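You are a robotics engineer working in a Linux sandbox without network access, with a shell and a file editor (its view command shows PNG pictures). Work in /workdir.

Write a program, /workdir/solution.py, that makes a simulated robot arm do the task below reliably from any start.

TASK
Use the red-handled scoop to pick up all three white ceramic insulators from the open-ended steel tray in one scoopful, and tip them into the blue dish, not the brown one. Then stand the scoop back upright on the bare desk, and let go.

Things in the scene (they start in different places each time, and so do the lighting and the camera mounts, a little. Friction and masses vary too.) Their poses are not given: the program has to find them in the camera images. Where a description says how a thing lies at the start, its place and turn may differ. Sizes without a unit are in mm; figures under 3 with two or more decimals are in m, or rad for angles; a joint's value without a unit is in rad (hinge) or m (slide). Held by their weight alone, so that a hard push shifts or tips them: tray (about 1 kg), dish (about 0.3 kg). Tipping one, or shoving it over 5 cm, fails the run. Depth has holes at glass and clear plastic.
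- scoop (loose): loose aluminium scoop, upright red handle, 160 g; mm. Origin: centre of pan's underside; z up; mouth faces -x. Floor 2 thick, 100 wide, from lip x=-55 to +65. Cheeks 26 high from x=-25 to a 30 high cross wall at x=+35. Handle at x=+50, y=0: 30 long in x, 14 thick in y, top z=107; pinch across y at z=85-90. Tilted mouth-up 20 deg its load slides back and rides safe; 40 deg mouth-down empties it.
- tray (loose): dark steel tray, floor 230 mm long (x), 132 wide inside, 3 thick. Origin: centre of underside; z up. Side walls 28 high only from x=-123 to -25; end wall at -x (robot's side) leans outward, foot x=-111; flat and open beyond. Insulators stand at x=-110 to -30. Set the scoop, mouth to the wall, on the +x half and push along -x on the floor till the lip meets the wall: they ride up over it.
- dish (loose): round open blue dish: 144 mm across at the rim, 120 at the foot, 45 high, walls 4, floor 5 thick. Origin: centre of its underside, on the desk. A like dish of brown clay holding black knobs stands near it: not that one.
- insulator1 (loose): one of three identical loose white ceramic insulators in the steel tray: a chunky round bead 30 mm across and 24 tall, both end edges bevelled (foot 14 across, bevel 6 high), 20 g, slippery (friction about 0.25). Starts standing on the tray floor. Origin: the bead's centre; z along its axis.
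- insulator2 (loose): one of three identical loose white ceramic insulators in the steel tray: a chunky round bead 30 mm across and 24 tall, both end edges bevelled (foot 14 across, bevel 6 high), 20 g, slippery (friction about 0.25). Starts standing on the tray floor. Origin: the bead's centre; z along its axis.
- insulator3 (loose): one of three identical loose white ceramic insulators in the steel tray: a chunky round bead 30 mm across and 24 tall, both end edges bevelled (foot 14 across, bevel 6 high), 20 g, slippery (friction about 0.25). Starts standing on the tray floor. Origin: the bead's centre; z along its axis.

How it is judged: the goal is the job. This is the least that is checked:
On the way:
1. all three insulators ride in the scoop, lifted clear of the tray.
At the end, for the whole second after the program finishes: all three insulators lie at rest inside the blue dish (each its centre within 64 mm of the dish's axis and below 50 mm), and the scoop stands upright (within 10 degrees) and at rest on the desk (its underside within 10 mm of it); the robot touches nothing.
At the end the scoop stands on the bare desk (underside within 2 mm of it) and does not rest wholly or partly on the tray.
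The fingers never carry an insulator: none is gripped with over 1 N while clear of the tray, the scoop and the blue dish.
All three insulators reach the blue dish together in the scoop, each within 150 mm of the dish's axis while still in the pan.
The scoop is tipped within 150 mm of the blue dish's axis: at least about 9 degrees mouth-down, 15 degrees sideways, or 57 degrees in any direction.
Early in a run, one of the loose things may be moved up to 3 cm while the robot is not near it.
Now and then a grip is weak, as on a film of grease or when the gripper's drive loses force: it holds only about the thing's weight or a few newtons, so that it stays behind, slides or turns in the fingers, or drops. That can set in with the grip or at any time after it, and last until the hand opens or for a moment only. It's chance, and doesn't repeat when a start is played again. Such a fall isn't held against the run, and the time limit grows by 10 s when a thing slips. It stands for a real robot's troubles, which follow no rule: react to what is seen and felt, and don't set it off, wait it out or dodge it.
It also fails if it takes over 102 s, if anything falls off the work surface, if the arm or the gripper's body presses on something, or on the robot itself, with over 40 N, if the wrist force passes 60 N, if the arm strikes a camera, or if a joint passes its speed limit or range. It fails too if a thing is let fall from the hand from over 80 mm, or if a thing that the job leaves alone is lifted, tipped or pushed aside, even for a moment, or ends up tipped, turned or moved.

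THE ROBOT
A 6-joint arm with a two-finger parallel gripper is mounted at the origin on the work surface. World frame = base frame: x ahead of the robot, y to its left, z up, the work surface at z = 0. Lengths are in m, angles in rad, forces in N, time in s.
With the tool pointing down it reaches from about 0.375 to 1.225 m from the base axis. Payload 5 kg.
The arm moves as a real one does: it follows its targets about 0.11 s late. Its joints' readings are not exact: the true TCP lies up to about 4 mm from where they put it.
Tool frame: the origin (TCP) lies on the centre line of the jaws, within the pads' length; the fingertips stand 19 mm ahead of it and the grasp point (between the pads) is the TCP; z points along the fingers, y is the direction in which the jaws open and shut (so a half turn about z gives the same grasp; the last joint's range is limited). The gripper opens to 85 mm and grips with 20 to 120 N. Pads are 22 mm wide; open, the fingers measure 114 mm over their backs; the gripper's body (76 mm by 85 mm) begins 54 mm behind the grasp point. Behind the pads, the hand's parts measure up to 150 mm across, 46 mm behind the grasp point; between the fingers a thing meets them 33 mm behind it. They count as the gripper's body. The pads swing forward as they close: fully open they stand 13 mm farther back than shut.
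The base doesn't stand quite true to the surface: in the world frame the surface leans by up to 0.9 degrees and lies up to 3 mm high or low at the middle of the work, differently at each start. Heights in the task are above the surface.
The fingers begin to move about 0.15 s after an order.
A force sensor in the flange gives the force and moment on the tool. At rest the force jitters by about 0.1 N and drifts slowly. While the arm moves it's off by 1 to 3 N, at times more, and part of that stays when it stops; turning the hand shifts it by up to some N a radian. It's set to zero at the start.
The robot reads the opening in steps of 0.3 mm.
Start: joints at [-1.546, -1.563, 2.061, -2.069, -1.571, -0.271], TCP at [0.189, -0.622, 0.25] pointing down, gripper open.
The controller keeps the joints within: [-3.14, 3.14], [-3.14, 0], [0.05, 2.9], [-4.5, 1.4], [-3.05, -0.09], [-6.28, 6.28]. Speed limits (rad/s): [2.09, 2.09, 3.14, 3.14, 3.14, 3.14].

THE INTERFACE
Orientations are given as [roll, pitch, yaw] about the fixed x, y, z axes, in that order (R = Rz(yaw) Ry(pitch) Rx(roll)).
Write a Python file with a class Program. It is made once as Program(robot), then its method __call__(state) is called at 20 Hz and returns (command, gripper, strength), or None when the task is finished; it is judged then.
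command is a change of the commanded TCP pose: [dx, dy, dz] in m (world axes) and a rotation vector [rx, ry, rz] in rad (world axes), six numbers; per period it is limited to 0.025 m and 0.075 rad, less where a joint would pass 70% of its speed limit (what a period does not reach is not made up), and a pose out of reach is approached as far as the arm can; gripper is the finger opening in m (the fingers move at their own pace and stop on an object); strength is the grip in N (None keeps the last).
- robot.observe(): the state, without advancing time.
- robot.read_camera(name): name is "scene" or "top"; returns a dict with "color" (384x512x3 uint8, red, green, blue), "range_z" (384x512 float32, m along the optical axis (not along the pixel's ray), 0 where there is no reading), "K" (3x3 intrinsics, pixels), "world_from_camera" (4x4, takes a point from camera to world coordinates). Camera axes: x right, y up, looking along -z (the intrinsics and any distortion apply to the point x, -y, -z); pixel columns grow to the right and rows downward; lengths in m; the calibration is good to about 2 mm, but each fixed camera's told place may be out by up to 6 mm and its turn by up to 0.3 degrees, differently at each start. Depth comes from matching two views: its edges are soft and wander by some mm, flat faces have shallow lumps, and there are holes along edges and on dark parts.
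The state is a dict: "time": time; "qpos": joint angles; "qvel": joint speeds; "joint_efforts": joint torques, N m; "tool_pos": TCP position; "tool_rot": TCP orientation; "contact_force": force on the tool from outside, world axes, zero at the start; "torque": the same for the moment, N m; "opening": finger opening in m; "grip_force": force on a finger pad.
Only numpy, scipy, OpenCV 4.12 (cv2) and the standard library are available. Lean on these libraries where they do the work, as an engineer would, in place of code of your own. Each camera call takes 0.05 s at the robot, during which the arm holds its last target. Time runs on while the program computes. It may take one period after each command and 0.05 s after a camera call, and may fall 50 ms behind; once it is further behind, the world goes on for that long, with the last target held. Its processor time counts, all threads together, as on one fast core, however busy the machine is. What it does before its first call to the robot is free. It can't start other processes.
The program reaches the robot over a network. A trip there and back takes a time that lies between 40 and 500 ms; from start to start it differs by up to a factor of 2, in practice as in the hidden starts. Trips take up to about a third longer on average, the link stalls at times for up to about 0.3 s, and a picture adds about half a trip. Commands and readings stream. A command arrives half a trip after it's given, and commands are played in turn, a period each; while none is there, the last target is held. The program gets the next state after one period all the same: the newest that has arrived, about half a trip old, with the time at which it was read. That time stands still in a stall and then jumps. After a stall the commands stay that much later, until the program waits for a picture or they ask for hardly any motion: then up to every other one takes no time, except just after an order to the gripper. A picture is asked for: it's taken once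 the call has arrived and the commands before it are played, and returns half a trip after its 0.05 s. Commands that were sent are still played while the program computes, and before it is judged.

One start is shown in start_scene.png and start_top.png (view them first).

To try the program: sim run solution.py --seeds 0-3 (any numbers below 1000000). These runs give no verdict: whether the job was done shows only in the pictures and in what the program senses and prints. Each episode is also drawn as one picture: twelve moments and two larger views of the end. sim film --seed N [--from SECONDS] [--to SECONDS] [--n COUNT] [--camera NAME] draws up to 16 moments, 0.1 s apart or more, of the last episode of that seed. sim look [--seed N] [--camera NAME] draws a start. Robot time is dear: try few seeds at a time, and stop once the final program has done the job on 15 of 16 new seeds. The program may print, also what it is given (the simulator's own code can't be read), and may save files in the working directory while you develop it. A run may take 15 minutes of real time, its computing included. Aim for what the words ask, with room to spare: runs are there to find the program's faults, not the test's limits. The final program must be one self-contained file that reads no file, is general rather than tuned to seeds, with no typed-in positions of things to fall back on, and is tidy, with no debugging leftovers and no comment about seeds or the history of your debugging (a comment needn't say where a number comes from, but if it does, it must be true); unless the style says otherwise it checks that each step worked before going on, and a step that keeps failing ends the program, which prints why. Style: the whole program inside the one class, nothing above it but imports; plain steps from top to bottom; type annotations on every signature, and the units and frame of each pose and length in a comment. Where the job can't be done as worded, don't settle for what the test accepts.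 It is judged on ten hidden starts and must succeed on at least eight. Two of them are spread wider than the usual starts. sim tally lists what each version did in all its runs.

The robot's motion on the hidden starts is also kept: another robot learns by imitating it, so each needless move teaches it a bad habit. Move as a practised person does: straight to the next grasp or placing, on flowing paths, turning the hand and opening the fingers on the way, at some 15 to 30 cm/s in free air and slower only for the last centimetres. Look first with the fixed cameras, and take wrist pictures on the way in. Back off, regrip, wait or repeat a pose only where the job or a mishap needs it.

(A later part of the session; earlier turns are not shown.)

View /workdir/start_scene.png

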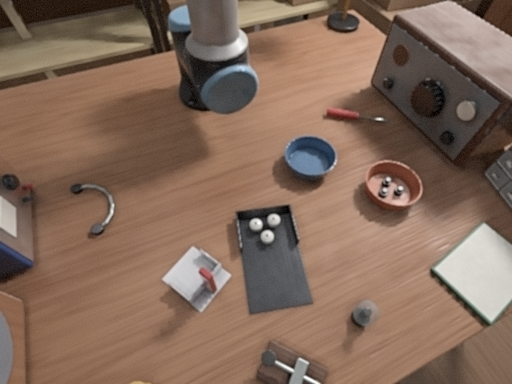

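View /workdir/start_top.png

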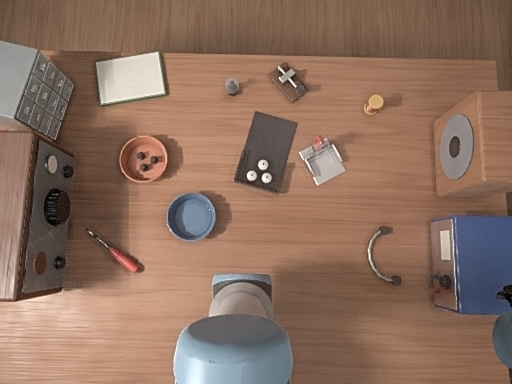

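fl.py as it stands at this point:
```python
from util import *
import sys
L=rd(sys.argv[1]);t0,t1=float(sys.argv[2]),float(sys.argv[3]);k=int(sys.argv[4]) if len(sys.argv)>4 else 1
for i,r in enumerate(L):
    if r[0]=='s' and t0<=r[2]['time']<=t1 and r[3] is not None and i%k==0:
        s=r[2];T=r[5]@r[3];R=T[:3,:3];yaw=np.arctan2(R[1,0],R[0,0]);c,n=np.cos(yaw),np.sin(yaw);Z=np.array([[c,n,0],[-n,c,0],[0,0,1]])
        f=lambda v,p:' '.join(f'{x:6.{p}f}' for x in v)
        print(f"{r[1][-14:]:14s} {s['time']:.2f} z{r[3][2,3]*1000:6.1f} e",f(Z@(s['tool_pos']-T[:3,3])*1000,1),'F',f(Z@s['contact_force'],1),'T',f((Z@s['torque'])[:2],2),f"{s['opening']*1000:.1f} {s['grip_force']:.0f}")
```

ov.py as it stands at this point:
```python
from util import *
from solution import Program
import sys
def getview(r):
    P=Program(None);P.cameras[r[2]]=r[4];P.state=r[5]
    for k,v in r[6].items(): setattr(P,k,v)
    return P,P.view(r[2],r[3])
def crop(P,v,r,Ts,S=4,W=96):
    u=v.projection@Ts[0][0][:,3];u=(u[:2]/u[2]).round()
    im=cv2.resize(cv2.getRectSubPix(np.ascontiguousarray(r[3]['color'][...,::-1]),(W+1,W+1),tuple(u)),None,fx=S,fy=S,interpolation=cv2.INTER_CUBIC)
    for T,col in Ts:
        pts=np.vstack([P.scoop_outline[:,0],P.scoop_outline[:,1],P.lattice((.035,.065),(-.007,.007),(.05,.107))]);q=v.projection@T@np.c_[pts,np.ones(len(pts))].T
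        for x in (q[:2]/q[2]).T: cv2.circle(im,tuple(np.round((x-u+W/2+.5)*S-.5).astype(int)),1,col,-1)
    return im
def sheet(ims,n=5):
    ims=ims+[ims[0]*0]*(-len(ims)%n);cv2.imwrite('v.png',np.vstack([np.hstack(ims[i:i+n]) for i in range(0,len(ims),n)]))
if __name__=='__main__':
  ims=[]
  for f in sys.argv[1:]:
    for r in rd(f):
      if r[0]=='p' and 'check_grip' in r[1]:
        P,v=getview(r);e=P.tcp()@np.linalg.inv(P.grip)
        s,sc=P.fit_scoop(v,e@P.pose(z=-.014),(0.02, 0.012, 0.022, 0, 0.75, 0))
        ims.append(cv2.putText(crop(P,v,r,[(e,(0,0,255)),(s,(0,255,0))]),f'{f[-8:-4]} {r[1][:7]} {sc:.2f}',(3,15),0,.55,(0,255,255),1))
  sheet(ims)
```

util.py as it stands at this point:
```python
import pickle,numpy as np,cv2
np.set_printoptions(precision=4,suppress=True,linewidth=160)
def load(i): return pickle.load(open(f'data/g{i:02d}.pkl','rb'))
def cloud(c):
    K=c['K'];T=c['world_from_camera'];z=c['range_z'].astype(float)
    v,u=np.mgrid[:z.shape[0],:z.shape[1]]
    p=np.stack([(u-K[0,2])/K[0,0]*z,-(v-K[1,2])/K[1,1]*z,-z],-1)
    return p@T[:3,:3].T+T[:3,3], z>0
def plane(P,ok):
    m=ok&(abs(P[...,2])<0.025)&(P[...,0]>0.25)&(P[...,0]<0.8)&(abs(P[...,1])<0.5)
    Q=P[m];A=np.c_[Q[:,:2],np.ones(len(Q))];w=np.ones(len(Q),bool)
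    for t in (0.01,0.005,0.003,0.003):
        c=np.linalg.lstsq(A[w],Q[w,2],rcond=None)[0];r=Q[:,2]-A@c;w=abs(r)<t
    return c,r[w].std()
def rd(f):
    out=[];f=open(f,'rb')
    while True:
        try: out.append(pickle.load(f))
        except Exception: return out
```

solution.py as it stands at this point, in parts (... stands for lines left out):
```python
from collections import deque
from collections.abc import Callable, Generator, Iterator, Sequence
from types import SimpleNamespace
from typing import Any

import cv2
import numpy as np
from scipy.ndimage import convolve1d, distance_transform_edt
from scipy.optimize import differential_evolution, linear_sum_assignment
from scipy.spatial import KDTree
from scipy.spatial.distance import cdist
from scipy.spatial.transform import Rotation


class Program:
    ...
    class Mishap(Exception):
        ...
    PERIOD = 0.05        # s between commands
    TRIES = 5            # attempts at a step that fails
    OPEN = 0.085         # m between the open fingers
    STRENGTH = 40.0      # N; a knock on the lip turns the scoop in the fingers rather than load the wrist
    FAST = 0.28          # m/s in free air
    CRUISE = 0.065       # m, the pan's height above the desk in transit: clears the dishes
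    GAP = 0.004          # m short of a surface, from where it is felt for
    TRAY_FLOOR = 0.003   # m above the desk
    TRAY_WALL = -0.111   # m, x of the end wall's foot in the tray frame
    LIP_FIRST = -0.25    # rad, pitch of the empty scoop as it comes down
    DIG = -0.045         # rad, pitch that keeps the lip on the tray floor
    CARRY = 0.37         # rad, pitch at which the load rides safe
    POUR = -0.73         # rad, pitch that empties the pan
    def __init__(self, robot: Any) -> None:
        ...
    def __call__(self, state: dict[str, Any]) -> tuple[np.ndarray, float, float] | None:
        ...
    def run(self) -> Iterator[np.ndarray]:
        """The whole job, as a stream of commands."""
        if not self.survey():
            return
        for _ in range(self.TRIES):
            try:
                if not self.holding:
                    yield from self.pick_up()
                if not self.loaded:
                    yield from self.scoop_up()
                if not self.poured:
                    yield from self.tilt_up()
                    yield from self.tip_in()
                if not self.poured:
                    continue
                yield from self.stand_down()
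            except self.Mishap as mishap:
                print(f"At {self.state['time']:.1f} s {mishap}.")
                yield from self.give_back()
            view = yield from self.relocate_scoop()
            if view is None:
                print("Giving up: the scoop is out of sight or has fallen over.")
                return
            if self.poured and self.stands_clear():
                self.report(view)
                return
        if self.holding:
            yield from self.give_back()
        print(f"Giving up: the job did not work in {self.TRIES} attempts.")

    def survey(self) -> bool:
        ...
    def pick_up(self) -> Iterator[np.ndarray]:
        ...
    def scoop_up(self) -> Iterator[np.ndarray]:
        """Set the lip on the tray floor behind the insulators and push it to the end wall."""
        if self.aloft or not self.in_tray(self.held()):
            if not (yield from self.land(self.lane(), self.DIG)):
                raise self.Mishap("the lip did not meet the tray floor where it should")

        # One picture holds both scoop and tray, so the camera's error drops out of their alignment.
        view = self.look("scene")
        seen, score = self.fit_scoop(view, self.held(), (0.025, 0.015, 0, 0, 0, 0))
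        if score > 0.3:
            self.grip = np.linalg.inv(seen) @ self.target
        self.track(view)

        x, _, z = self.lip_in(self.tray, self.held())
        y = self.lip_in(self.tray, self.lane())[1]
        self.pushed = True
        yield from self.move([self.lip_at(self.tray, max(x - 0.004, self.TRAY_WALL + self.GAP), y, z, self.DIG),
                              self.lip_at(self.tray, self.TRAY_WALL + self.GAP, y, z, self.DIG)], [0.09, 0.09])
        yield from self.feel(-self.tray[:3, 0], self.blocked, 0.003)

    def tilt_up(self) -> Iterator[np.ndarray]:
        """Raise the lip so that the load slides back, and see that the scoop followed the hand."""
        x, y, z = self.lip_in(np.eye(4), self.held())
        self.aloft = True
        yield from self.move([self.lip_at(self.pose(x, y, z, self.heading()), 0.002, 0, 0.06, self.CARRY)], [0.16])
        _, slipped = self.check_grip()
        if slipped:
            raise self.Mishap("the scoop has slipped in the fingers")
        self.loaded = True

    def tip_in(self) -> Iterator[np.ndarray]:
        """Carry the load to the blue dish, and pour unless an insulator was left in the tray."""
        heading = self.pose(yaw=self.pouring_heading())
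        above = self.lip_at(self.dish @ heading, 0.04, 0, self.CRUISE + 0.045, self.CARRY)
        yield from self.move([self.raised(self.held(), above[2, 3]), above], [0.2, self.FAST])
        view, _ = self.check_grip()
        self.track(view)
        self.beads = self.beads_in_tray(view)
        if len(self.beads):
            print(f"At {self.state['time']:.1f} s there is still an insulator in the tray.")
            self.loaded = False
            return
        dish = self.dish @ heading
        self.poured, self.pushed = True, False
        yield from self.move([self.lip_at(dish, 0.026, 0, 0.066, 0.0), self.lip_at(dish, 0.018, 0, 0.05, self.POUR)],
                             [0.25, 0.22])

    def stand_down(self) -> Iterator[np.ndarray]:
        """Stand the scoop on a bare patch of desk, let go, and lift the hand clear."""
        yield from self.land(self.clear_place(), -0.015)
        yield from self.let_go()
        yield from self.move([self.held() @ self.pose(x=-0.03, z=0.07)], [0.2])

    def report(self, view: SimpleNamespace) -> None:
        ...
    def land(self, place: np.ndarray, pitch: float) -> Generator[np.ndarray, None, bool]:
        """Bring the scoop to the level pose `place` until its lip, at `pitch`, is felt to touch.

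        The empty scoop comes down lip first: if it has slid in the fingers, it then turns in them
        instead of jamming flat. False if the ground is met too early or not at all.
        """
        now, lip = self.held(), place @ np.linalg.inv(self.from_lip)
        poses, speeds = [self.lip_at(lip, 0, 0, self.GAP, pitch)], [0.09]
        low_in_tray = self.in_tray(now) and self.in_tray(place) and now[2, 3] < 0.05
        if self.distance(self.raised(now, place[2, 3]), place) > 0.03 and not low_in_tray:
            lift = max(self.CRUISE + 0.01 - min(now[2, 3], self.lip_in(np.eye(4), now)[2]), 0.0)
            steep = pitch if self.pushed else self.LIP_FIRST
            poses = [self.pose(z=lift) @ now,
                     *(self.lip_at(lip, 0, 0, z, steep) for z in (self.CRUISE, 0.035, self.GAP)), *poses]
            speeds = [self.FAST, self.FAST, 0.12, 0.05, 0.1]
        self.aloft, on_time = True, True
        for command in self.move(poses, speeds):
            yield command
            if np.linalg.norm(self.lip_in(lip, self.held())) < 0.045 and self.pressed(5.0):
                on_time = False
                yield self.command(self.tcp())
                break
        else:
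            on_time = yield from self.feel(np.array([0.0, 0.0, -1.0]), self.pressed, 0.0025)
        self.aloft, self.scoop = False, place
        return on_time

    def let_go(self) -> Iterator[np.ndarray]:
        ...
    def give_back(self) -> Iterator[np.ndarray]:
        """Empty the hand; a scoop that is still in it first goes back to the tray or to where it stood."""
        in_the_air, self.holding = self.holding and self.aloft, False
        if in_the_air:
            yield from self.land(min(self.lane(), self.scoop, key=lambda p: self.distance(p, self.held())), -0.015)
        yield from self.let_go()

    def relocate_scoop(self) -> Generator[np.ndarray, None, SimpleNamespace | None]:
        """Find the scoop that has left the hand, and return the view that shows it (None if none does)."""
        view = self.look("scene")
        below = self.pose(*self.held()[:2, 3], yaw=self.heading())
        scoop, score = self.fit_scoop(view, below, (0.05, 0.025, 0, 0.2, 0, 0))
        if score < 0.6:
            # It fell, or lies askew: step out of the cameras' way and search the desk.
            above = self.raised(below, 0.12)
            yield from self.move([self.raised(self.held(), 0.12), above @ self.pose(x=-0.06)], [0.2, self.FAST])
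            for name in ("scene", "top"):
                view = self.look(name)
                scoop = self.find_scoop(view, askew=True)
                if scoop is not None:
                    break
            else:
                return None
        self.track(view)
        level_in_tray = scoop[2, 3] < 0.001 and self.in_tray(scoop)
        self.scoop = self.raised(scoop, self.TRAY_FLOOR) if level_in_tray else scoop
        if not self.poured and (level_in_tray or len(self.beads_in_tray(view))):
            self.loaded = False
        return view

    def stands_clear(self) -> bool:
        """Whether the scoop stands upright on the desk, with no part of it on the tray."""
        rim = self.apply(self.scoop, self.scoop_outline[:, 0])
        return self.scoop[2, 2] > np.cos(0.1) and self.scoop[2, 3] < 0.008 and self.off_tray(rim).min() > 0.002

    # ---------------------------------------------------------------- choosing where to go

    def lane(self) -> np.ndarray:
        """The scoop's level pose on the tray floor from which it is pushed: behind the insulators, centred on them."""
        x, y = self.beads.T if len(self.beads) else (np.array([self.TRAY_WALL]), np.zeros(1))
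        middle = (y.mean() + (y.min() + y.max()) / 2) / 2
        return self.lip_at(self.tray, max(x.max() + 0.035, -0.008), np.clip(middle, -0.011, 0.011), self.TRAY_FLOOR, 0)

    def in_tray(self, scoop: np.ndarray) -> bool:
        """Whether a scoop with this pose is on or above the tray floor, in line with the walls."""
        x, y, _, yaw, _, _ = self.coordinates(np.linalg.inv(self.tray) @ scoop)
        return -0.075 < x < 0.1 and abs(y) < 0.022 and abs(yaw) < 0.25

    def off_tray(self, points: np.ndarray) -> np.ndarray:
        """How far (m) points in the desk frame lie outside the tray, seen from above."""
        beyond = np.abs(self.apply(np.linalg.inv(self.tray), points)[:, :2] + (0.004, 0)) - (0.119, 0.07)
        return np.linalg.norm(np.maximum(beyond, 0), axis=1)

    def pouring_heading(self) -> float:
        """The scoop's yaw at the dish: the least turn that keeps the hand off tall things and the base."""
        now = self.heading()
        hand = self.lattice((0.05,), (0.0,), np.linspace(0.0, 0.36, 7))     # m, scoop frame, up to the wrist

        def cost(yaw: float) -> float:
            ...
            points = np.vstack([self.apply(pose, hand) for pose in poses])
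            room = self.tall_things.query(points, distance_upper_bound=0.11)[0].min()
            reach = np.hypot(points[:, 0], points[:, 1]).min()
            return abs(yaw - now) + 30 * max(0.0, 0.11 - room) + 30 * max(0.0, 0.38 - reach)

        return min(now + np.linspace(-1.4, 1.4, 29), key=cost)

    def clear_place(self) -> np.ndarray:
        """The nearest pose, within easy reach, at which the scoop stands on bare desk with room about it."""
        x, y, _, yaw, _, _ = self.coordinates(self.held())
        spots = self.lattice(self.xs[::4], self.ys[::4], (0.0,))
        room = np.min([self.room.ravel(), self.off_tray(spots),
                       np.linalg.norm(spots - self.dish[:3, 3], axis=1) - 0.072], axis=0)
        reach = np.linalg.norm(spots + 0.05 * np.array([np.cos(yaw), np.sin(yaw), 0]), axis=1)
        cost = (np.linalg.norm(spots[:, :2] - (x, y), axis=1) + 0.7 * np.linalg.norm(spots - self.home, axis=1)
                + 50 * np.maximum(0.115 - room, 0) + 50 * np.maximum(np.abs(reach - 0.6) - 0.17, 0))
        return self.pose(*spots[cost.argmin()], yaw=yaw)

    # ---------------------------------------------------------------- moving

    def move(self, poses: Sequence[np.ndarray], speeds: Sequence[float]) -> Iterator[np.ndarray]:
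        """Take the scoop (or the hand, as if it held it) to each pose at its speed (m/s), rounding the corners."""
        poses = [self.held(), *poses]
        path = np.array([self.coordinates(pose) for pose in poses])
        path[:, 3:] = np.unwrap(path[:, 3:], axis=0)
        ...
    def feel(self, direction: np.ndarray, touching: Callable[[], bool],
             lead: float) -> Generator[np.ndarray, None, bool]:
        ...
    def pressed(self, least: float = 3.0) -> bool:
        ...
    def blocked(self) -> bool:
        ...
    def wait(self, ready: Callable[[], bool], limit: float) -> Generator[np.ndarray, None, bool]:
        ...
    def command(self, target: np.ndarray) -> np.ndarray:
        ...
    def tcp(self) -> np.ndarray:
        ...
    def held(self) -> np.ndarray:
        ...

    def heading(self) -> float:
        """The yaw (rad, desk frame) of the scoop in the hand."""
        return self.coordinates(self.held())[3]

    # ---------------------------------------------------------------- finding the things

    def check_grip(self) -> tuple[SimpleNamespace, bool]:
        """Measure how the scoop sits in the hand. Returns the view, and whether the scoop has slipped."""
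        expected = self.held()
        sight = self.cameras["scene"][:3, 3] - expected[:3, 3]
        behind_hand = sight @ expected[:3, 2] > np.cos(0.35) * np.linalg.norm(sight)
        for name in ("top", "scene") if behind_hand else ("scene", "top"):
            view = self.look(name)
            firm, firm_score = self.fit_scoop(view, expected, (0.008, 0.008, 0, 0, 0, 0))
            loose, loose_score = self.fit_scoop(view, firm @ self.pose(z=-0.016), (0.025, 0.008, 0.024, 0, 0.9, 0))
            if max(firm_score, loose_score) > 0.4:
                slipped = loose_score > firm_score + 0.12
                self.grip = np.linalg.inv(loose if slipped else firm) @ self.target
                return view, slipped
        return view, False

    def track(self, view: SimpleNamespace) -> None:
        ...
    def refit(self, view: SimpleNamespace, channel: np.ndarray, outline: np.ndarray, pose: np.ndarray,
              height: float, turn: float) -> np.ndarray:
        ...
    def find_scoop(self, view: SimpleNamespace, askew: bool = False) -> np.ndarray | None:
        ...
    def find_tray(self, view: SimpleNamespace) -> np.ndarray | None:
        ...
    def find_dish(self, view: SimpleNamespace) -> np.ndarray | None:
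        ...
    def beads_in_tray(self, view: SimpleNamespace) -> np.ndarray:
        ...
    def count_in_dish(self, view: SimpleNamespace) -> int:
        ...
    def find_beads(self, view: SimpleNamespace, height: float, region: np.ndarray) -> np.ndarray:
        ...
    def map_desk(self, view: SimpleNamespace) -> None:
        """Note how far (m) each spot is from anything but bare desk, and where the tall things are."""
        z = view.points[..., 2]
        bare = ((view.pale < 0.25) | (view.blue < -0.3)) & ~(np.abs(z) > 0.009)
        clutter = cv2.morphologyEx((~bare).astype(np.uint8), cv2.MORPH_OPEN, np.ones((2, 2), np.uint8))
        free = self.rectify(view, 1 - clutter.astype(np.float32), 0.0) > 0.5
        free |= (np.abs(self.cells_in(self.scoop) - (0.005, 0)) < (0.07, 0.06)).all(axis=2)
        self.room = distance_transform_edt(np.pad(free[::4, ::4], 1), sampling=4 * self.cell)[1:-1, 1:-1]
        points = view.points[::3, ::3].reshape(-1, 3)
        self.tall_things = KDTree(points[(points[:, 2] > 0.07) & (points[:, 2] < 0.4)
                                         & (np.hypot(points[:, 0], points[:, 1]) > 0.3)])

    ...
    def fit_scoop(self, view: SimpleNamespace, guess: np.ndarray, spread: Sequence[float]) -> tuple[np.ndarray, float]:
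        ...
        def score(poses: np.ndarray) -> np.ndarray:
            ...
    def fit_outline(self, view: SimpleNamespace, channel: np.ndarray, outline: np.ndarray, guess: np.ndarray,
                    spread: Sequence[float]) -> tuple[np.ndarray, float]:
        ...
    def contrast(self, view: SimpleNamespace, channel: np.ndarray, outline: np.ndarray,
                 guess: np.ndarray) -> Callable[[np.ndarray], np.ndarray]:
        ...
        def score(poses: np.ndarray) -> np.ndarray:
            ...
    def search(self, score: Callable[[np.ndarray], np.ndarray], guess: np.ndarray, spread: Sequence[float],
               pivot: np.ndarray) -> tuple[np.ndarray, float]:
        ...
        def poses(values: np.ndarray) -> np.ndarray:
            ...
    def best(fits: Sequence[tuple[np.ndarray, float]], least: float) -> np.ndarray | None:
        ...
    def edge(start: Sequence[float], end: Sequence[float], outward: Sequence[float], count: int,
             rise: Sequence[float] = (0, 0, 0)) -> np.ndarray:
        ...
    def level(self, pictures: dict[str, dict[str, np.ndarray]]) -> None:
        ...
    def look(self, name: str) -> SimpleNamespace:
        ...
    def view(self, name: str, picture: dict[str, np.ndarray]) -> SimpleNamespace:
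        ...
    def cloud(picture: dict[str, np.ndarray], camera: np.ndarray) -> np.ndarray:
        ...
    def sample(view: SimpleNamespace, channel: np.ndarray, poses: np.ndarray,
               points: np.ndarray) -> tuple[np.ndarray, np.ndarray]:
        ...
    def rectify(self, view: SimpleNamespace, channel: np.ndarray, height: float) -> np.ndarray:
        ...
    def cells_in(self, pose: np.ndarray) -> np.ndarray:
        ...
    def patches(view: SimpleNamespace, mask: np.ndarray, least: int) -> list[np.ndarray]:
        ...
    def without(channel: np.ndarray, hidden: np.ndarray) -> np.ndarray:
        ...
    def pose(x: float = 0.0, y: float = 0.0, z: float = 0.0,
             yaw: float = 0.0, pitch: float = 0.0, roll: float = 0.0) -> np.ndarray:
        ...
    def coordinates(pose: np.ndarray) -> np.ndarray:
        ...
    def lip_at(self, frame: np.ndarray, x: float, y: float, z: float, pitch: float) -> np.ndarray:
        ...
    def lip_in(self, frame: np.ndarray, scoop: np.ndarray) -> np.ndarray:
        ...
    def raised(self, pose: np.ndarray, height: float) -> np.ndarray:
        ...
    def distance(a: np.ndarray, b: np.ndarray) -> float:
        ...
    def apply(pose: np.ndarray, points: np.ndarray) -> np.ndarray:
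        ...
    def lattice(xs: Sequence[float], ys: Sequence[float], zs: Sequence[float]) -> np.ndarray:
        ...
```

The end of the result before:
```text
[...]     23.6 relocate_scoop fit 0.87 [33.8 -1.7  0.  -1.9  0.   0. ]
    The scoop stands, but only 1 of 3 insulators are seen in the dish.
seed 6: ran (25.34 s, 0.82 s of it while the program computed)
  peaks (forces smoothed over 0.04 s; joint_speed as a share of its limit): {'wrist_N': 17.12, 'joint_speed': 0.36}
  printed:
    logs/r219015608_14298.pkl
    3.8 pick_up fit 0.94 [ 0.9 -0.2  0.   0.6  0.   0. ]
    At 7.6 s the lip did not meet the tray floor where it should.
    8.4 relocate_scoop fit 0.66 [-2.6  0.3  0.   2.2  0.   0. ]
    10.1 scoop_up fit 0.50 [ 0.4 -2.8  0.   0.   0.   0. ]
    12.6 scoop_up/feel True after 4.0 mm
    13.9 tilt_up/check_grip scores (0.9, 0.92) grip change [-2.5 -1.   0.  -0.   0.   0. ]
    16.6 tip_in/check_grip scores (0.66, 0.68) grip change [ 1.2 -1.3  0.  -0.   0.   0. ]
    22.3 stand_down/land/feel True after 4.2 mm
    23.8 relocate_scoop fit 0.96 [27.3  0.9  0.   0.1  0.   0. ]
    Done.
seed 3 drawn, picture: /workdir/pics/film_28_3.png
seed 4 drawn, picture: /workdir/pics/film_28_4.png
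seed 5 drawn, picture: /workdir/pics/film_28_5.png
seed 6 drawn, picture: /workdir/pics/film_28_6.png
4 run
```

```bash
cd /workdir; python3 fl.py logs/r219015608_14298.pkl 6.7 8.9; cat > t8.py <<'E'
from ov import *
ims=[]
for f in sys.argv[1:]:
    L=[r for r in rd(f) if r[0]=='p']
    for r in [x for x in L if x[1] in('relocate_scoop','report')][-2:]:
        P,v=getview(r);n=P.count_in_dish(v)
        u=v.projection@P.dish[:,3];u=(u[:2]/u[2]).round();W=80
        h=cv2.applyColorMap(np.clip(np.nan_to_num(v.points[...,2]+.01)/.06*255,0,255).astype('u1'),cv2.COLORMAP_TURBO)
        im=np.hstack([cv2.resize(cv2.getRectSubPix(np.ascontiguousarray(x),(W,W),tuple(u)),None,fx=3,fy=3,interpolation=cv2.INTER_CUBIC) for x in(r[3]['color'][...,::-1],h)])
        ims.append(cv2.putText(im,f'{f[-8:-4]} {r[2]} {n}',(3,15),0,.55,(0,255,255),1))
sheet(ims,4)
E
python3 t8.py logs/r*
```

View /workdir/v.png

View /workdir/pics/film_28_4.png

```text
scoop_up/land  6.71 z 144.6 e  -10.6  -16.9   28.4 F   -5.4   -0.6   -1.6 T   0.10   0.59 13.6 47
scoop_up/land  6.76 z 141.5 e   -6.6  -10.6   29.2 F   -4.5   -1.2   -2.6 T   0.11   0.61 13.6 47
scoop_up/land  6.81 z 138.8 e   -3.7   -6.1   28.7 F   -3.8   -1.2    0.0 T   0.10   0.64 13.6 47
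scoop_up/land  6.86 z 136.2 e   -1.8   -3.2   27.3 F   -4.2   -1.8   -1.2 T   0.06   0.69 13.6 47
scoop_up/land  6.91 z 133.7 e   -0.8   -1.4   25.4 F   -4.9   -2.9   -2.3 T   0.02   0.72 13.6 47
scoop_up/land  6.96 z 131.2 e   -0.3   -0.6   23.5 F   -5.1   -1.8   -0.9 T  -0.01   0.74 13.6 47
scoop_up/land  7.01 z 128.7 e   -0.1   -0.2   21.8 F   -6.1   -2.0   -1.7 T  -0.04   0.78 13.6 47
scoop_up/land  7.06 z 126.3 e   -0.1   -0.0   20.5 F   -5.5   -1.9   -1.2 T  -0.05   0.78 13.6 47
scoop_up/land  7.11 z 123.8 e   -0.3    0.0   19.6 F   -6.0   -1.9   -1.3 T  -0.07   0.78 13.6 47
scoop_up/land  7.16 z 121.5 e   -0.6    0.0   18.9 F   -4.7   -2.4   -1.9 T  -0.06   0.78 13.6 47
scoop_up/land  7.21 z 119.3 e   -1.3    0.0   18.4 F   -4.9   -2.6   -2.3 T  -0.07   0.77 13.6 47
scoop_up/land  7.26 z 117.2 e   -2.3    0.0   17.9 F   -5.3   -2.2   -2.4 T  -0.06   0.76 13.6 47
scoop_up/land  7.31 z 115.2 e   -3.6    0.0   17.4 F   -5.3   -1.8   -1.2 T  -0.06   0.78 13.6 47
scoop_up/land  7.36 z 113.3 e   -5.3    0.0   16.8 F   -5.5   -2.1   -0.6 T  -0.06   0.77 13.6 47
scoop_up/land  7.41 z 111.5 e   -7.1    0.0   16.1 F   -5.0   -2.2   -1.0 T  -0.06   0.77 13.6 47
scoop_up/land  7.46 z 109.7 e   -8.9    0.0   15.5 F   -5.4   -2.4   -2.0 T  -0.06   0.79 13.6 47
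scoop_up/land  7.51 z 107.9 e  -10.7    0.1   14.9 F   -5.3   -3.0   -0.8 T  -0.12   0.54 13.6 47
scoop_up/land  7.56 z 121.0 e    0.0   -0.0    0.0 F   -3.2   -3.6   15.7 T   0.13  -0.06 13.6 49
ck/let_go/wait 7.61 z 121.0 e    1.6   -0.1   -1.4 F   -2.0   -3.1   17.7 T   0.16  -0.54 13.6 49
ck/let_go/wait 7.66 z 121.0 e    2.9   -0.2   -3.2 F   -2.4   -1.8   16.7 T   0.13  -0.27 13.6 49
ck/let_go/wait 7.71 z 121.0 e    4.3   -0.2   -5.1 F   -3.0   -1.4   13.9 T   0.25  -0.11 13.6 49
ck/let_go/wait 7.76 z 121.0 e    5.9   -0.2   -7.1 F   -1.9   -3.1   13.5 T   0.07  -0.02 13.6 49
ck/let_go/wait 7.81 z 121.0 e    7.7   -0.2   -9.0 F   -1.8   -1.9   12.3 T   0.21  -0.09 13.6 49
ck/let_go/wait 7.86 z 121.0 e    7.7   -0.4   -8.4 F    0.0   -1.9   -3.0 T   0.07   0.03 13.6 47
ck/let_go/wait 7.91 z 121.0 e    4.4   -0.2   -4.8 F   -6.7   -2.6   -1.1 T  -0.04   0.78 13.6 47
ck/let_go/wait 7.96 z 121.0 e    1.8    0.0   -2.4 F   -6.2   -2.5   -1.8 T  -0.02   0.82 13.6 47
ck/let_go/wait 8.01 z 121.0 e    0.6    0.1   -1.1 F   -5.6   -2.5   -1.1 T  -0.05   0.68 15.8 0
pick_up        8.06 z 120.9 e    0.1    0.0   -0.3 F   -5.2   -2.3   -1.3 T  -0.05   0.63 23.1 0
pick_up        8.61 z 120.5 e   -0.4   -0.0    0.6 F   -5.0   -2.2   -1.3 T  -0.05   0.59 84.9 0
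pick_up        8.66 z 119.4 e   -1.1   -0.1    1.6 F   -5.2   -2.5   -1.1 T  -0.05   0.59 84.9 0
pick_up        8.71 z 117.7 e   -2.4   -0.2    3.4 F   -5.0   -2.3   -0.8 T  -0.05   0.59 84.9 0
pick_up        8.76 z 115.2 e   -4.0   -0.3    5.8 F   -5.2   -2.4   -1.0 T  -0.05   0.59 84.9 0
pick_up        8.81 z 112.4 e   -5.9   -0.4    8.7 F   -5.4   -2.2   -1.3 T  -0.04   0.58 84.9 0
pick_up        8.86 z 109.4 e   -7.9   -0.5   11.7 F   -5.4   -2.4   -1.1 T  -0.04   0.60 84.9 0
```

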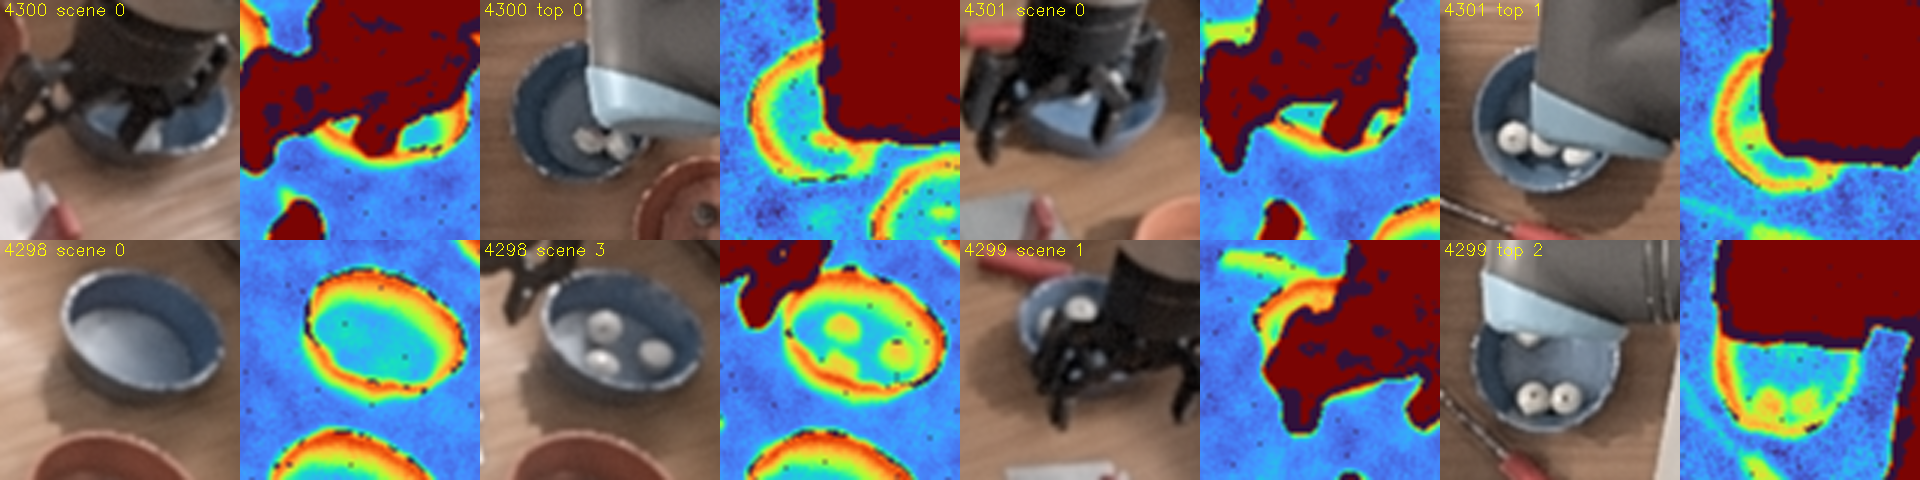

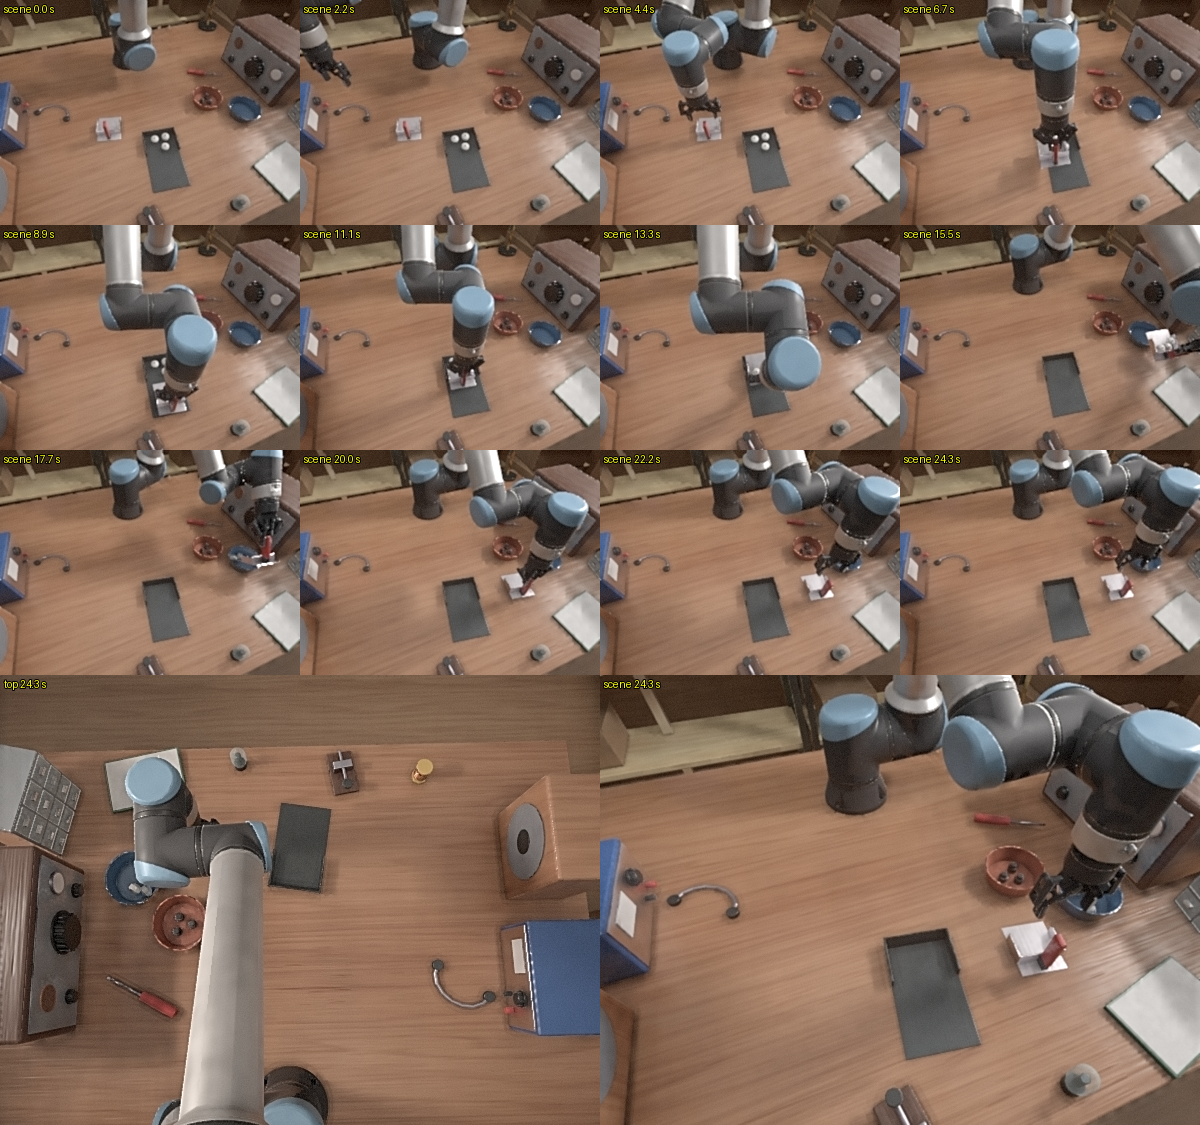

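```bash
cd /workdir; python3 fl.py logs/r219015608_14298.pkl 4.3 6.7 | cut -c1-110; echo; python3 fl.py logs/r219015501_14300.pkl 4.6 9.2 3
```

```text
pick_up        4.31 z  92.6 e  -30.7    0.0   22.9 F   -7.0   -1.7    0.9 T  -0.08   0.26 84.9 0
pick_up        4.36 z  90.1 e  -31.7    0.1   23.8 F   -6.7   -0.9    1.3 T  -0.07   0.26 85.1 0
pick_up        4.41 z  88.3 e  -30.7    0.1   23.1 F   -6.9   -1.7    0.2 T  -0.08   0.24 84.9 0
pick_up        4.46 z  87.4 e  -27.9    0.0   21.0 F   -6.6   -1.5   -0.2 T  -0.07   0.21 84.9 0
pick_up        4.51 z  87.0 e  -24.0    0.0   18.1 F   -6.6   -3.0    1.0 T  -0.08   0.20 84.9 0
pick_up/wait   4.56 z  87.0 e  -19.3    0.0   14.6 F   -6.5   -2.6    0.4 T  -0.07   0.18 84.9 0
pick_up/wait   4.61 z  87.0 e  -14.7   -0.0   11.1 F   -6.2   -2.4    0.6 T  -0.07   0.16 84.9 0
pick_up/wait   4.66 z  87.0 e  -10.4   -0.0    7.9 F   -6.4   -2.8    0.5 T  -0.08   0.12 82.7 0
pick_up/wait   4.71 z  87.0 e   -6.7   -0.0    5.0 F   -6.3   -2.3    0.7 T  -0.07   0.11 76.2 0
pick_up/wait   4.76 z  87.0 e   -3.9   -0.0    2.9 F   -5.2   -2.4    0.5 T  -0.09   0.13 69.4 0
pick_up/wait   4.81 z  87.0 e   -2.0   -0.0    1.5 F   -5.3   -2.2    0.1 T  -0.06   0.11 62.3 0
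pick_up/wait   4.86 z  87.0 e   -0.9    0.0    0.6 F   -5.6   -2.2    0.1 T  -0.07   0.13 54.9 0
pick_up/wait   4.91 z  87.0 e   -0.4    0.0    0.2 F   -5.9   -1.7    0.1 T  -0.07   0.16 47.3 0
pick_up/wait   4.96 z  87.0 e   -0.2    0.0    0.0 F   -6.2   -1.9    0.0 T  -0.07   0.18 39.4 0
pick_up/wait   5.01 z  87.0 e   -0.1    0.0   -0.0 F   -6.2   -1.9    0.2 T  -0.07   0.18 31.8 0
pick_up/wait   5.06 z  87.0 e   -0.0    0.0   -0.0 F   -6.2   -2.1    0.4 T  -0.08   0.18 23.7 0
pick_up/wait   5.11 z  87.0 e   -0.0    0.0   -0.0 F   -6.1   -2.2    0.2 T  -0.06   0.17 15.8 0
scoop_up/land  5.16 z  87.2 e    0.2   -0.1    0.0 F   -6.6   -1.8    3.1 T   0.34   0.38 13.6 39
scoop_up/land  5.21 z  87.9 e    0.2   -0.1   -0.7 F   -6.1   -1.7    3.3 T   0.27   0.26 13.6 39
scoop_up/land  5.26 z  89.8 e    0.2   -0.1   -2.6 F   -5.9   -1.9    3.2 T   0.27   0.25 13.6 39
scoop_up/land  5.31 z  93.5 e    0.1   -0.1   -6.3 F   -6.1   -1.8    3.5 T   0.27   0.25 13.6 39
scoop_up/land  5.36 z  99.3 e    0.1   -0.1  -12.1 F   -6.1   -2.0    3.1 T   0.26   0.25 13.6 39
scoop_up/land  5.41 z 107.4 e   -0.0   -0.1  -20.2 F   -6.7   -1.9    3.3 T   0.26   0.25 13.6 39
scoop_up/land  5.46 z 117.2 e   -0.4   -0.6  -30.0 F   -6.1   -2.0    2.8 T   0.25   0.18 13.6 39
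scoop_up/land  5.51 z 128.0 e   -1.4   -1.8  -40.6 F   -6.3   -2.5   -0.8 T  -0.05   0.10 13.6 39
scoop_up/land  5.56 z 138.5 e   -3.3   -4.3  -50.6 F   -6.0   -3.0   -1.3 T  -0.07   0.14 13.6 39
scoop_up/land  5.61 z 147.7 e   -6.3   -8.5  -58.4 F   -6.3   -2.3   -1.8 T  -0.06   0.13 13.6 39
scoop_up/land  5.66 z 155.1 e  -10.4  -14.6  -62.8 F   -5.3   -1.8   -2.0 T  -0.05   0.12 13.6 39
scoop_up/land  5.71 z 160.3 e  -15.7  -22.6  -63.3 F   -6.1   -1.9   -2.8 T  -0.05   0.13 13.6 39
scoop_up/land  5.76 z 163.9 e  -21.8  -32.1  -60.0 F   -7.9   -2.2   -2.3 T  -0.07   0.15 13.6 39
scoop_up/land  5.81 z 166.1 e  -28.4  -42.5  -53.7 F   -7.2   -1.3   -1.6 T   0.28   0.21 13.6 40
scoop_up/land  5.86 z 167.7 e  -35.0  -52.9  -45.4 F   -7.0   -2.7   -2.4 T  -0.14   0.17 13.6 40
scoop_up/land  5.91 z 168.9 e  -41.0  -62.5  -36.5 F   -6.8   -3.1   -1.1 T  -0.19   0.27 13.9 15
scoop_up/land  5.96 z 170.0 e  -46.1  -70.8  -28.0 F   -8.4   -2.6    0.7 T  -0.15   1.00 13.6 47
scoop_up/land  6.01 z 171.1 e  -50.2  -77.3  -21.0 F   -7.0   -3.4   -0.5 T  -0.23   0.37 13.6 47
scoop_up/land  6.06 z 172.2 e  -53.2  -82.1  -15.6 F   -7.0   -3.8    0.2 T  -0.23   0.29 13.6 47
scoop_up/land  6.11 z 173.2 e  -55.3  -85.3  -11.9 F   -8.3   -3.9   -0.1 T  -0.20   0.32 13.6 47
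scoop_up/land  6.16 z 174.2 e  -56.5  -87.0   -9.6 F   -6.6   -3.0   -1.5 T  -0.17   0.33 13.6 47
scoop_up/land  6.21 z 174.9 e  -56.8  -87.4   -8.1 F   -7.6   -2.8    0.8 T  -0.13   0.35 13.6 47
scoop_up/land  6.26 z 175.0 e  -56.2  -86.4   -6.6 F   -6.5   -1.8    0.0 T  -0.09   0.37 13.6 47
scoop_up/land  6.31 z 174.3 e  -54.6  -83.8   -4.6 F   -6.3   -2.9   -1.5 T  -0.07   0.40 13.6 47
scoop_up/land  6.36 z 172.6 e  -51.7  -79.3   -1.8 F   -6.0   -1.3   -1.5 T  -0.06   0.45 13.6 47
scoop_up/land  6.41 z 169.7 e  -47.4  -72.8    2.1 F   -6.1   -0.5   -1.9 T  -0.07   0.48 13.6 47
scoop_up/land  6.46 z 165.8 e  -42.0  -64.5    7.0 F   -5.7   -2.7   -2.7 T  -0.05   0.52 13.6 47
scoop_up/land  6.51 z 161.4 e  -35.6  -54.9   12.4 F   -6.0   -1.1   -3.1 T  -0.02   0.56 13.6 47
scoop_up/land  6.56 z 156.7 e  -28.7  -44.5   17.8 F   -6.0   -3.4   -2.0 T   0.00   0.56 13.6 47
scoop_up/land  6.61 z 152.2 e  -21.9  -34.2   22.6 F   -5.2   -3.5   -2.8 T   0.03   0.58 13.6 47
scoop_up/land  6.66 z 148.1 e  -15.8  -24.8   26.2 F   -6.2   -1.9   -1.9 T   0.08   0.58 13.6 47

pick_up/wait   4.72 z  87.0 e   -2.3   -0.1    1.7 F    5.6   -1.1   -0.5 T  -0.01  -0.23 64.7 0
pick_up/wait   4.87 z  87.0 e   -0.2    0.0    0.1 F    5.4   -0.5    0.5 T  -0.03  -0.18 42.2 0
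pick_up/wait   5.02 z  87.0 e   -0.0    0.0   -0.0 F    5.0   -1.0    0.4 T  -0.03  -0.16 18.5 0
scoop_up/land  5.17 z  89.8 e    0.2   -0.1   -2.6 F    5.3   -0.7    3.9 T   0.34  -0.08 13.6 39
scoop_up/land  5.32 z 107.4 e   -0.1   -0.3  -20.1 F    5.2   -0.5    3.9 T   0.33  -0.12 13.6 39
scoop_up/land  5.47 z 138.3 e   -4.1   -4.1  -49.6 F    4.8   -1.0   -2.5 T  -0.01  -0.20 13.6 39
scoop_up/land  5.62 z 159.6 e  -18.8  -20.6  -58.1 F    5.4   -0.5   -3.0 T  -0.03  -0.20 13.6 39
scoop_up/land  5.77 z 165.9 e  -41.4  -46.5  -36.7 F    5.0   -2.5   -0.8 T  -0.13  -0.11 13.6 39
scoop_up/land  5.92 z 168.4 e  -58.2  -65.0  -13.9 F    4.0   -3.6   -1.3 T  -0.18  -0.03 13.6 39
scoop_up/land  6.07 z 170.7 e  -64.6  -70.8   -5.5 F    5.2   -1.6   -1.4 T  -0.09  -0.03 13.6 39
scoop_up/land  6.22 z 172.9 e  -66.1  -70.9   -4.3 F    5.7   -0.4   -1.3 T  -0.04   0.02 13.6 39
scoop_up/land  6.37 z 175.0 e  -66.8  -70.1   -4.1 F    3.7   -1.2   -1.4 T  -0.03   0.11 13.6 39
scoop_up/land  6.52 z 175.7 e  -65.5  -67.5   -2.6 F    5.1   -0.4   -1.3 T  -0.03   0.19 13.6 39
scoop_up/land  6.67 z 169.5 e  -53.8  -54.9    5.5 F    4.9   -2.2   -1.1 T  -0.02   0.25 13.6 39
scoop_up/land  6.82 z 156.2 e  -30.2  -31.0   19.8 F    4.8    0.2   -2.3 T   0.06   0.26 13.6 39
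scoop_up/land  6.97 z 144.3 e   -9.6  -10.0   27.6 F    6.9   -0.5   -0.3 T   0.11   0.25 13.6 39
scoop_up/land  7.12 z 136.0 e   -1.2   -1.4   24.4 F    5.3   -1.0   -1.6 T   0.04   0.36 13.6 39
scoop_up/land  7.27 z 128.5 e   -0.1    0.0   19.1 F    4.7   -0.7   -0.4 T  -0.02   0.44 13.6 39
scoop_up/land  7.42 z 121.3 e   -0.7    0.1   17.0 F    4.8   -0.8   -1.2 T  -0.04   0.45 13.6 39
scoop_up/land  7.57 z 115.0 e   -3.8    0.1   15.7 F    4.8   -1.2   -0.0 T  -0.04   0.45 13.6 39
scoop_up/land  7.72 z 109.6 e   -8.9    0.1   13.8 F    4.5   -1.2   -0.3 T  -0.03   0.46 13.6 39
scoop_up/land  7.87 z 104.2 e  -12.5    0.1   12.6 F    5.5   -0.7   -0.1 T  -0.03   0.43 13.6 39
scoop_up/land  8.02 z 100.2 e  -11.7    0.1   10.9 F    4.1   -1.1   -0.2 T  -0.04   0.29 13.6 39
scoop_up/land  8.17 z  98.7 e   -7.2    0.0    7.0 F    5.2   -2.5   -0.9 T  -0.03   0.09 13.6 39
land/feel/feel 8.32 z  97.6 e   -2.6   -0.0    3.6 F    5.7   -0.2   -1.5 T  -0.03  -0.05 13.6 39
land/feel/feel 8.47 z  96.1 e   -0.5   -0.0    2.9 F    4.6   -0.7   -1.0 T  -0.03  -0.10 13.6 39
land/feel/feel 8.62 z  95.5 e   -0.0    0.0    2.5 F    5.5   -1.4   -0.9 T  -0.04  -0.08 13.6 39
land/feel/feel 8.77 z  94.0 e   -0.1    0.0    2.5 F    5.2   -1.1   -1.3 T  -0.05  -0.08 13.6 39
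land/feel/feel 8.92 z  93.1 e   -0.1    0.0    2.5 F    5.4   -0.9   -0.9 T  -0.05  -0.09 13.6 39
```

```bash
cd /workdir; python3 - <<'E'
s=open('solution.py').read()
def rep(a,b):
    global s
    assert a in s,a
    s=s.replace(a,b)
def between(a,b,new):
    global s
    i=s.index(a);j=s.index(b,i);s=s[:i]+new+s[j:]
rep("if self.aloft or not self.in_tray(self.held()):","if self.aloft or not self.on_tray_floor(self.held()):")
rep('''        _, slipped = self.check_grip()
        if slipped:
            raise self.Mishap("the scoop has slipped in the fingers")''','''        self.check_grip()
        if self.coordinates(self.held())[4] < 0.1:
            raise self.Mishap("the scoop has turned in the fingers")''')
rep("view, _ = self.check_grip()","view = self.check_grip()")
rep("        self.poured, self.pushed = True, False\n","")
rep("                             [0.25, 0.22])\n","                             [0.25, 0.22])\n        self.poured, self.pushed = True, False\n")
rep("""                on_time = False
                yield self.command(self.tcp())
""","""                on_time = False
""")
rep("self.CRUISE + 0.01 - min(","self.CRUISE + 0.02 - min(")
between("        below = self.pose(*self.held()","            # It fell",'''        below = self.pose(*self.held()[:2, 3], yaw=self.heading())
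        guess = self.raised(self.scoop, 0.0) if self.distance(self.scoop, below) < 0.06 else below
        scoop, score = self.fit_scoop(view, guess, (0.05, 0.025, 0, 0.2, 0, 0))
        if score < 0.55 or self.sample(view, view.red, scoop[None], self.handle_points)[0].mean() < 0.3:
''')
rep('''        level_in_tray = scoop[2, 3] < 0.001 and self.in_tray(scoop)
        self.scoop = self.raised(scoop, self.TRAY_FLOOR) if level_in_tray else scoop
        if not self.poured and (level_in_tray or len(self.beads_in_tray(view))):''','''        self.scoop = self.raised(scoop, self.TRAY_FLOOR) if self.on_tray_floor(scoop) else scoop
        if not self.poured and (self.on_tray_floor(scoop) or len(self.beads_in_tray(view))):''')
between("    def stands_clear","    # ---------------------------------------------------------------- choosing",'''    def stands_clear(self) -> bool:
        """Whether the scoop stands upright on bare desk."""
        rim = self.apply(self.scoop, self.scoop_outline[:, 0])
        return rim[:, 2].max() < 0.008 and self.room_at(rim).min() > 0.005

''')
rep('''    def off_tray(self, points: np.ndarray) -> np.ndarray:
        """How far (m) points in the desk frame lie outside the tray, seen from above."""
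        beyond = np.abs(self.apply(np.linalg.inv(self.tray), points)[:, :2] + (0.004, 0)) - (0.119, 0.07)
        return np.linalg.norm(np.maximum(beyond, 0), axis=1)
''','''    def on_tray_floor(self, scoop: np.ndarray) -> bool:
        """Whether a scoop with this pose stands level in the tray."""
        return self.in_tray(scoop) and self.apply(scoop, self.scoop_outline[:, 0])[:, 2].max() < 0.012

    def room_at(self, points: np.ndarray) -> np.ndarray:
        """How far (m) each point (desk frame) is from the tray, the dish and the clutter, seen from above."""
        cells = (points[:, :2] - (self.xs[0], self.ys[0])) / self.cell
        beyond_tray = np.abs(self.apply(np.linalg.inv(self.tray), points)[:, :2] + (0.004, 0)) - (0.119, 0.07)
        return np.min([map_coordinates(self.room, cells.T, order=1), np.linalg.norm(np.maximum(beyond_tray, 0), axis=1),
                       np.linalg.norm(points[:, :2] - self.dish[:2, 3], axis=1) - 0.072], axis=0)
''')
rep("import convolve1d, distance_transform_edt","import convolve1d, map_coordinates")
between("    def clear_place","    # ---------------------------------------------------------------- moving",'''    def clear_place(self) -> np.ndarray:
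        """The scoop's level pose on bare desk, with room about it and in easy reach, nearest to where it first stood."""
        spots = self.lattice(self.xs[::4], self.ys[::4], (0.0,))
        cost = (np.linalg.norm(spots - self.home, axis=1) + 50 * np.maximum(0.115 - self.room_at(spots), 0)
                + 50 * np.maximum(0.45 - np.linalg.norm(spots, axis=1), 0))
        return self.pose(*spots[cost.argmin()], yaw=self.heading())

''')
between("        free = self.rectify(view, 1 -","        points = view.points[::3",'''        scoop = np.vstack([self.lattice((-0.064, 0.074), (-0.059, 0.059), (0.0, 0.03)),
                           self.lattice((0.025, 0.075), (-0.017, 0.017), (0.11,))])
        pixels = self.apply(view.projection @ self.scoop, scoop)
        cv2.fillConvexPoly(clutter, cv2.convexHull(np.rint(pixels[:, :2] / pixels[:, 2:]).astype(np.int32)), 0)
        free = np.pad(self.rectify(view, 1 - clutter, 0.0)[1:-1, 1:-1], 1)
        self.room = cv2.distanceTransform(free, cv2.DIST_L2, cv2.DIST_MASK_PRECISE) * self.cell
''')
between("    def check_grip","    def track",'''    def check_grip(self) -> SimpleNamespace:
        """Measure how the scoop sits in the hand, with a camera that can see it, and return the view."""
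        expected = self.held()
        sight = self.cameras["scene"][:3, 3] - expected[:3, 3]
        behind_hand = sight @ expected[:3, 2] > np.cos(0.35) * np.linalg.norm(sight)
        for name in ("top", "scene") if behind_hand else ("scene", "top"):
            view = self.look(name)
            firm, firm_score = self.fit_scoop(view, expected, (0.008, 0.008, 0, 0, 0, 0))
            slipped, score = self.fit_scoop(view, firm @ self.pose(z=-0.016), (0.025, 0.008, 0.024, 0, 0.9, 0))
            scoop = self.best([(firm, firm_score), (slipped, score - 0.1)], 0.4)
            if scoop is not None:
                self.grip = np.linalg.inv(scoop) @ self.target
                break
        return view

''')
open('solution.py','w').write(s)
E
cat > kin.py <<'E'
from util import *
from solution import Program
from scipy.spatial.transform import Rotation as Ro
def chain(q):
    d=[.1807,0,0,.17415,.11985,.11655+.1536];a=[0,-.6127,-.57155,0,0,0];al=[np.pi/2,0,0,np.pi/2,-np.pi/2,0]
    T=np.diag([-1.,-1,1,1]);o=[T]
    for i in range(6):
        c,s,ca,sa=np.cos(q[i]),np.sin(q[i]),np.cos(al[i]),np.sin(al[i])
        T=T@np.array([[c,-s*ca,s*sa,a[i]*c],[s,c*ca,-c*sa,a[i]*s],[0,sa,ca,d[i]],[0,0,0,1]]);o.append(T)
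    return o
class R:
    def __init__(s,d): s.d=d
    def read_camera(s,n): return s.d[n]
    def observe(s): return s.d['state']
def ik(q,T):
    for _ in range(3):
        o=chain(q);E=o[-1]@OFF;e=np.r_[T[:3,3]-E[:3,3],Ro.from_matrix(T[:3,:3]@E[:3,:3].T).as_rotvec()]
        J=np.array([np.r_[np.cross(x[:3,2],E[:3,3]-x[:3,3]),x[:3,2]] for x in o[:6]]).T;q=q+np.linalg.solve(J,e)
    return q,o
d=load(0);rng=np.random.default_rng(0);res=[]
P=Program(R(d));P.state=d['state'];P.survey();t0=P.target;OFF=np.linalg.inv(chain(d['state']['qpos'])[-1])@t0
P.look=lambda n:None;P.fit_scoop=lambda v,g,s:(g,1);P.track=lambda v:None;P.check_grip=lambda:None;P.beads_in_tray=lambda v:np.zeros((0,2))
P.wait=lambda *a:(yield from ()) or True;P.feel=P.wait;P.pressed=lambda *a:False;P.room[:]=1
P.state=dict(P.state,opening=.0136,grip_force=40)
pts=P.tall_things.data
for k in range(120):
    P.target=t0;P.grip=P.proper_grip;P.holding=P.aloft=P.pushed=P.loaded=P.poured=False
    U=lambda a,b:a+(b-a)*rng.beta(.5,.5)
    P.scoop=P.pose(U(.34,.68),U(-.46,-.15),yaw=U(-1,1));P.home=P.scoop[:3,3];P.tray=P.pose(U(.47,.72),U(-.16,.17),yaw=U(-.7,.6));P.dish=P.pose(U(.3,.68),U(.14,.43))
    if np.linalg.norm(P.dish[:2,3])<.41 or np.linalg.norm(P.home)<.39: continue
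    q=d['state']['qpos'].copy();w=dict(sp=0,el=0,st=0,room=1,q5=(0,-9))
    for nm in('pick_up','scoop_up','tilt_up','tip_in','stand_down'):
        for c in getattr(P,nm)():
            q2,o=ik(q,P.target);sp=(abs(q2-q)/.05/[2.09,2.09,3.14,3.14,3.14,3.14]).max();q=q2
            if sp>w['sp']:w['sp']=sp;w['at']=nm
            w['el']=max(w['el'],q[2]);w['st']=max(w['st'],np.linalg.norm(c[3:])/.075,np.linalg.norm(c[:3])/.025)
            ax=np.vstack([P.apply(P.target,P.lattice((0,),(0,),(0,-.07,-.15,-.27))),o[4][:3,3],o[3][:3,3]])
            r=P.tall_things.query(ax)[0].min()
            if nm!='pick_up' and r<w['room']:w['room']=r;w['rat']=nm
    res.append((w['sp'],w['el'],w['st'],w['room'],w['at'],w['rat'],P.dish[:2,3].round(2),P.home[:2].round(2),round(P.coordinates(P.tray)[3],2),round(P.heading(),2)))
for i,sg in((0,-1),(1,-1),(2,-1),(3,1)):
    for r in sorted(res,key=lambda r:sg*r[i])[:4]: print(np.round(r[:4],3),*r[4:])
    print()
E
OMP_NUM_THREADS=1 python3 kin.py
```

```text
[0.744 2.812 0.651 0.069] stand_down scoop_up [0.3  0.36] [ 0.34 -0.46] 0.18 0.08
[0.591 2.764 0.747 0.148] stand_down stand_down [0.34 0.26] [ 0.39 -0.3 ] 0.58 -0.42
[0.574 2.759 0.651 0.06 ] stand_down stand_down [0.3  0.43] [ 0.42 -0.45] -0.45 -0.45
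[0.561 2.753 0.747 0.083] stand_down stand_down [0.38 0.43] [ 0.34 -0.45] 0.45 -0.45

[0.744 2.812 0.651 0.069] stand_down scoop_up [0.3  0.36] [ 0.34 -0.46] 0.18 0.08
[0.591 2.764 0.747 0.148] stand_down stand_down [0.34 0.26] [ 0.39 -0.3 ] 0.58 -0.42
[0.574 2.759 0.651 0.06 ] stand_down stand_down [0.3  0.43] [ 0.42 -0.45] -0.45 -0.45
[0.561 2.753 0.747 0.083] stand_down stand_down [0.38 0.43] [ 0.34 -0.45] 0.45 -0.45

[0.444 2.528 0.747 0.092] tip_in scoop_up [0.63 0.38] [ 0.43 -0.36] 0.51 0.31
[0.422 2.491 0.747 0.074] tip_in scoop_up [0.64 0.14] [ 0.39 -0.46] 0.23 0.23
[0.561 2.753 0.747 0.083] stand_down stand_down [0.38 0.43] [ 0.34 -0.45] 0.45 -0.45
[0.591 2.764 0.747 0.148] stand_down stand_down [0.34 0.26] [ 0.39 -0.3 ] 0.58 -0.42

[0.412 2.504 0.747 0.016] tip_in stand_down [0.65 0.14] [ 0.51 -0.45] 0.38 0.38
[0.371 2.557 0.651 0.033] tip_in stand_down [0.5  0.42] [ 0.53 -0.44] -0.16 -0.16
[0.433 2.568 0.651 0.036] tip_in scoop_up [0.5  0.38] [ 0.53 -0.4 ] 0.47 0.27
[0.439 2.45  0.747 0.048] tip_in stand_down [0.68 0.23] [ 0.43 -0.43] 0.25 0.25
```

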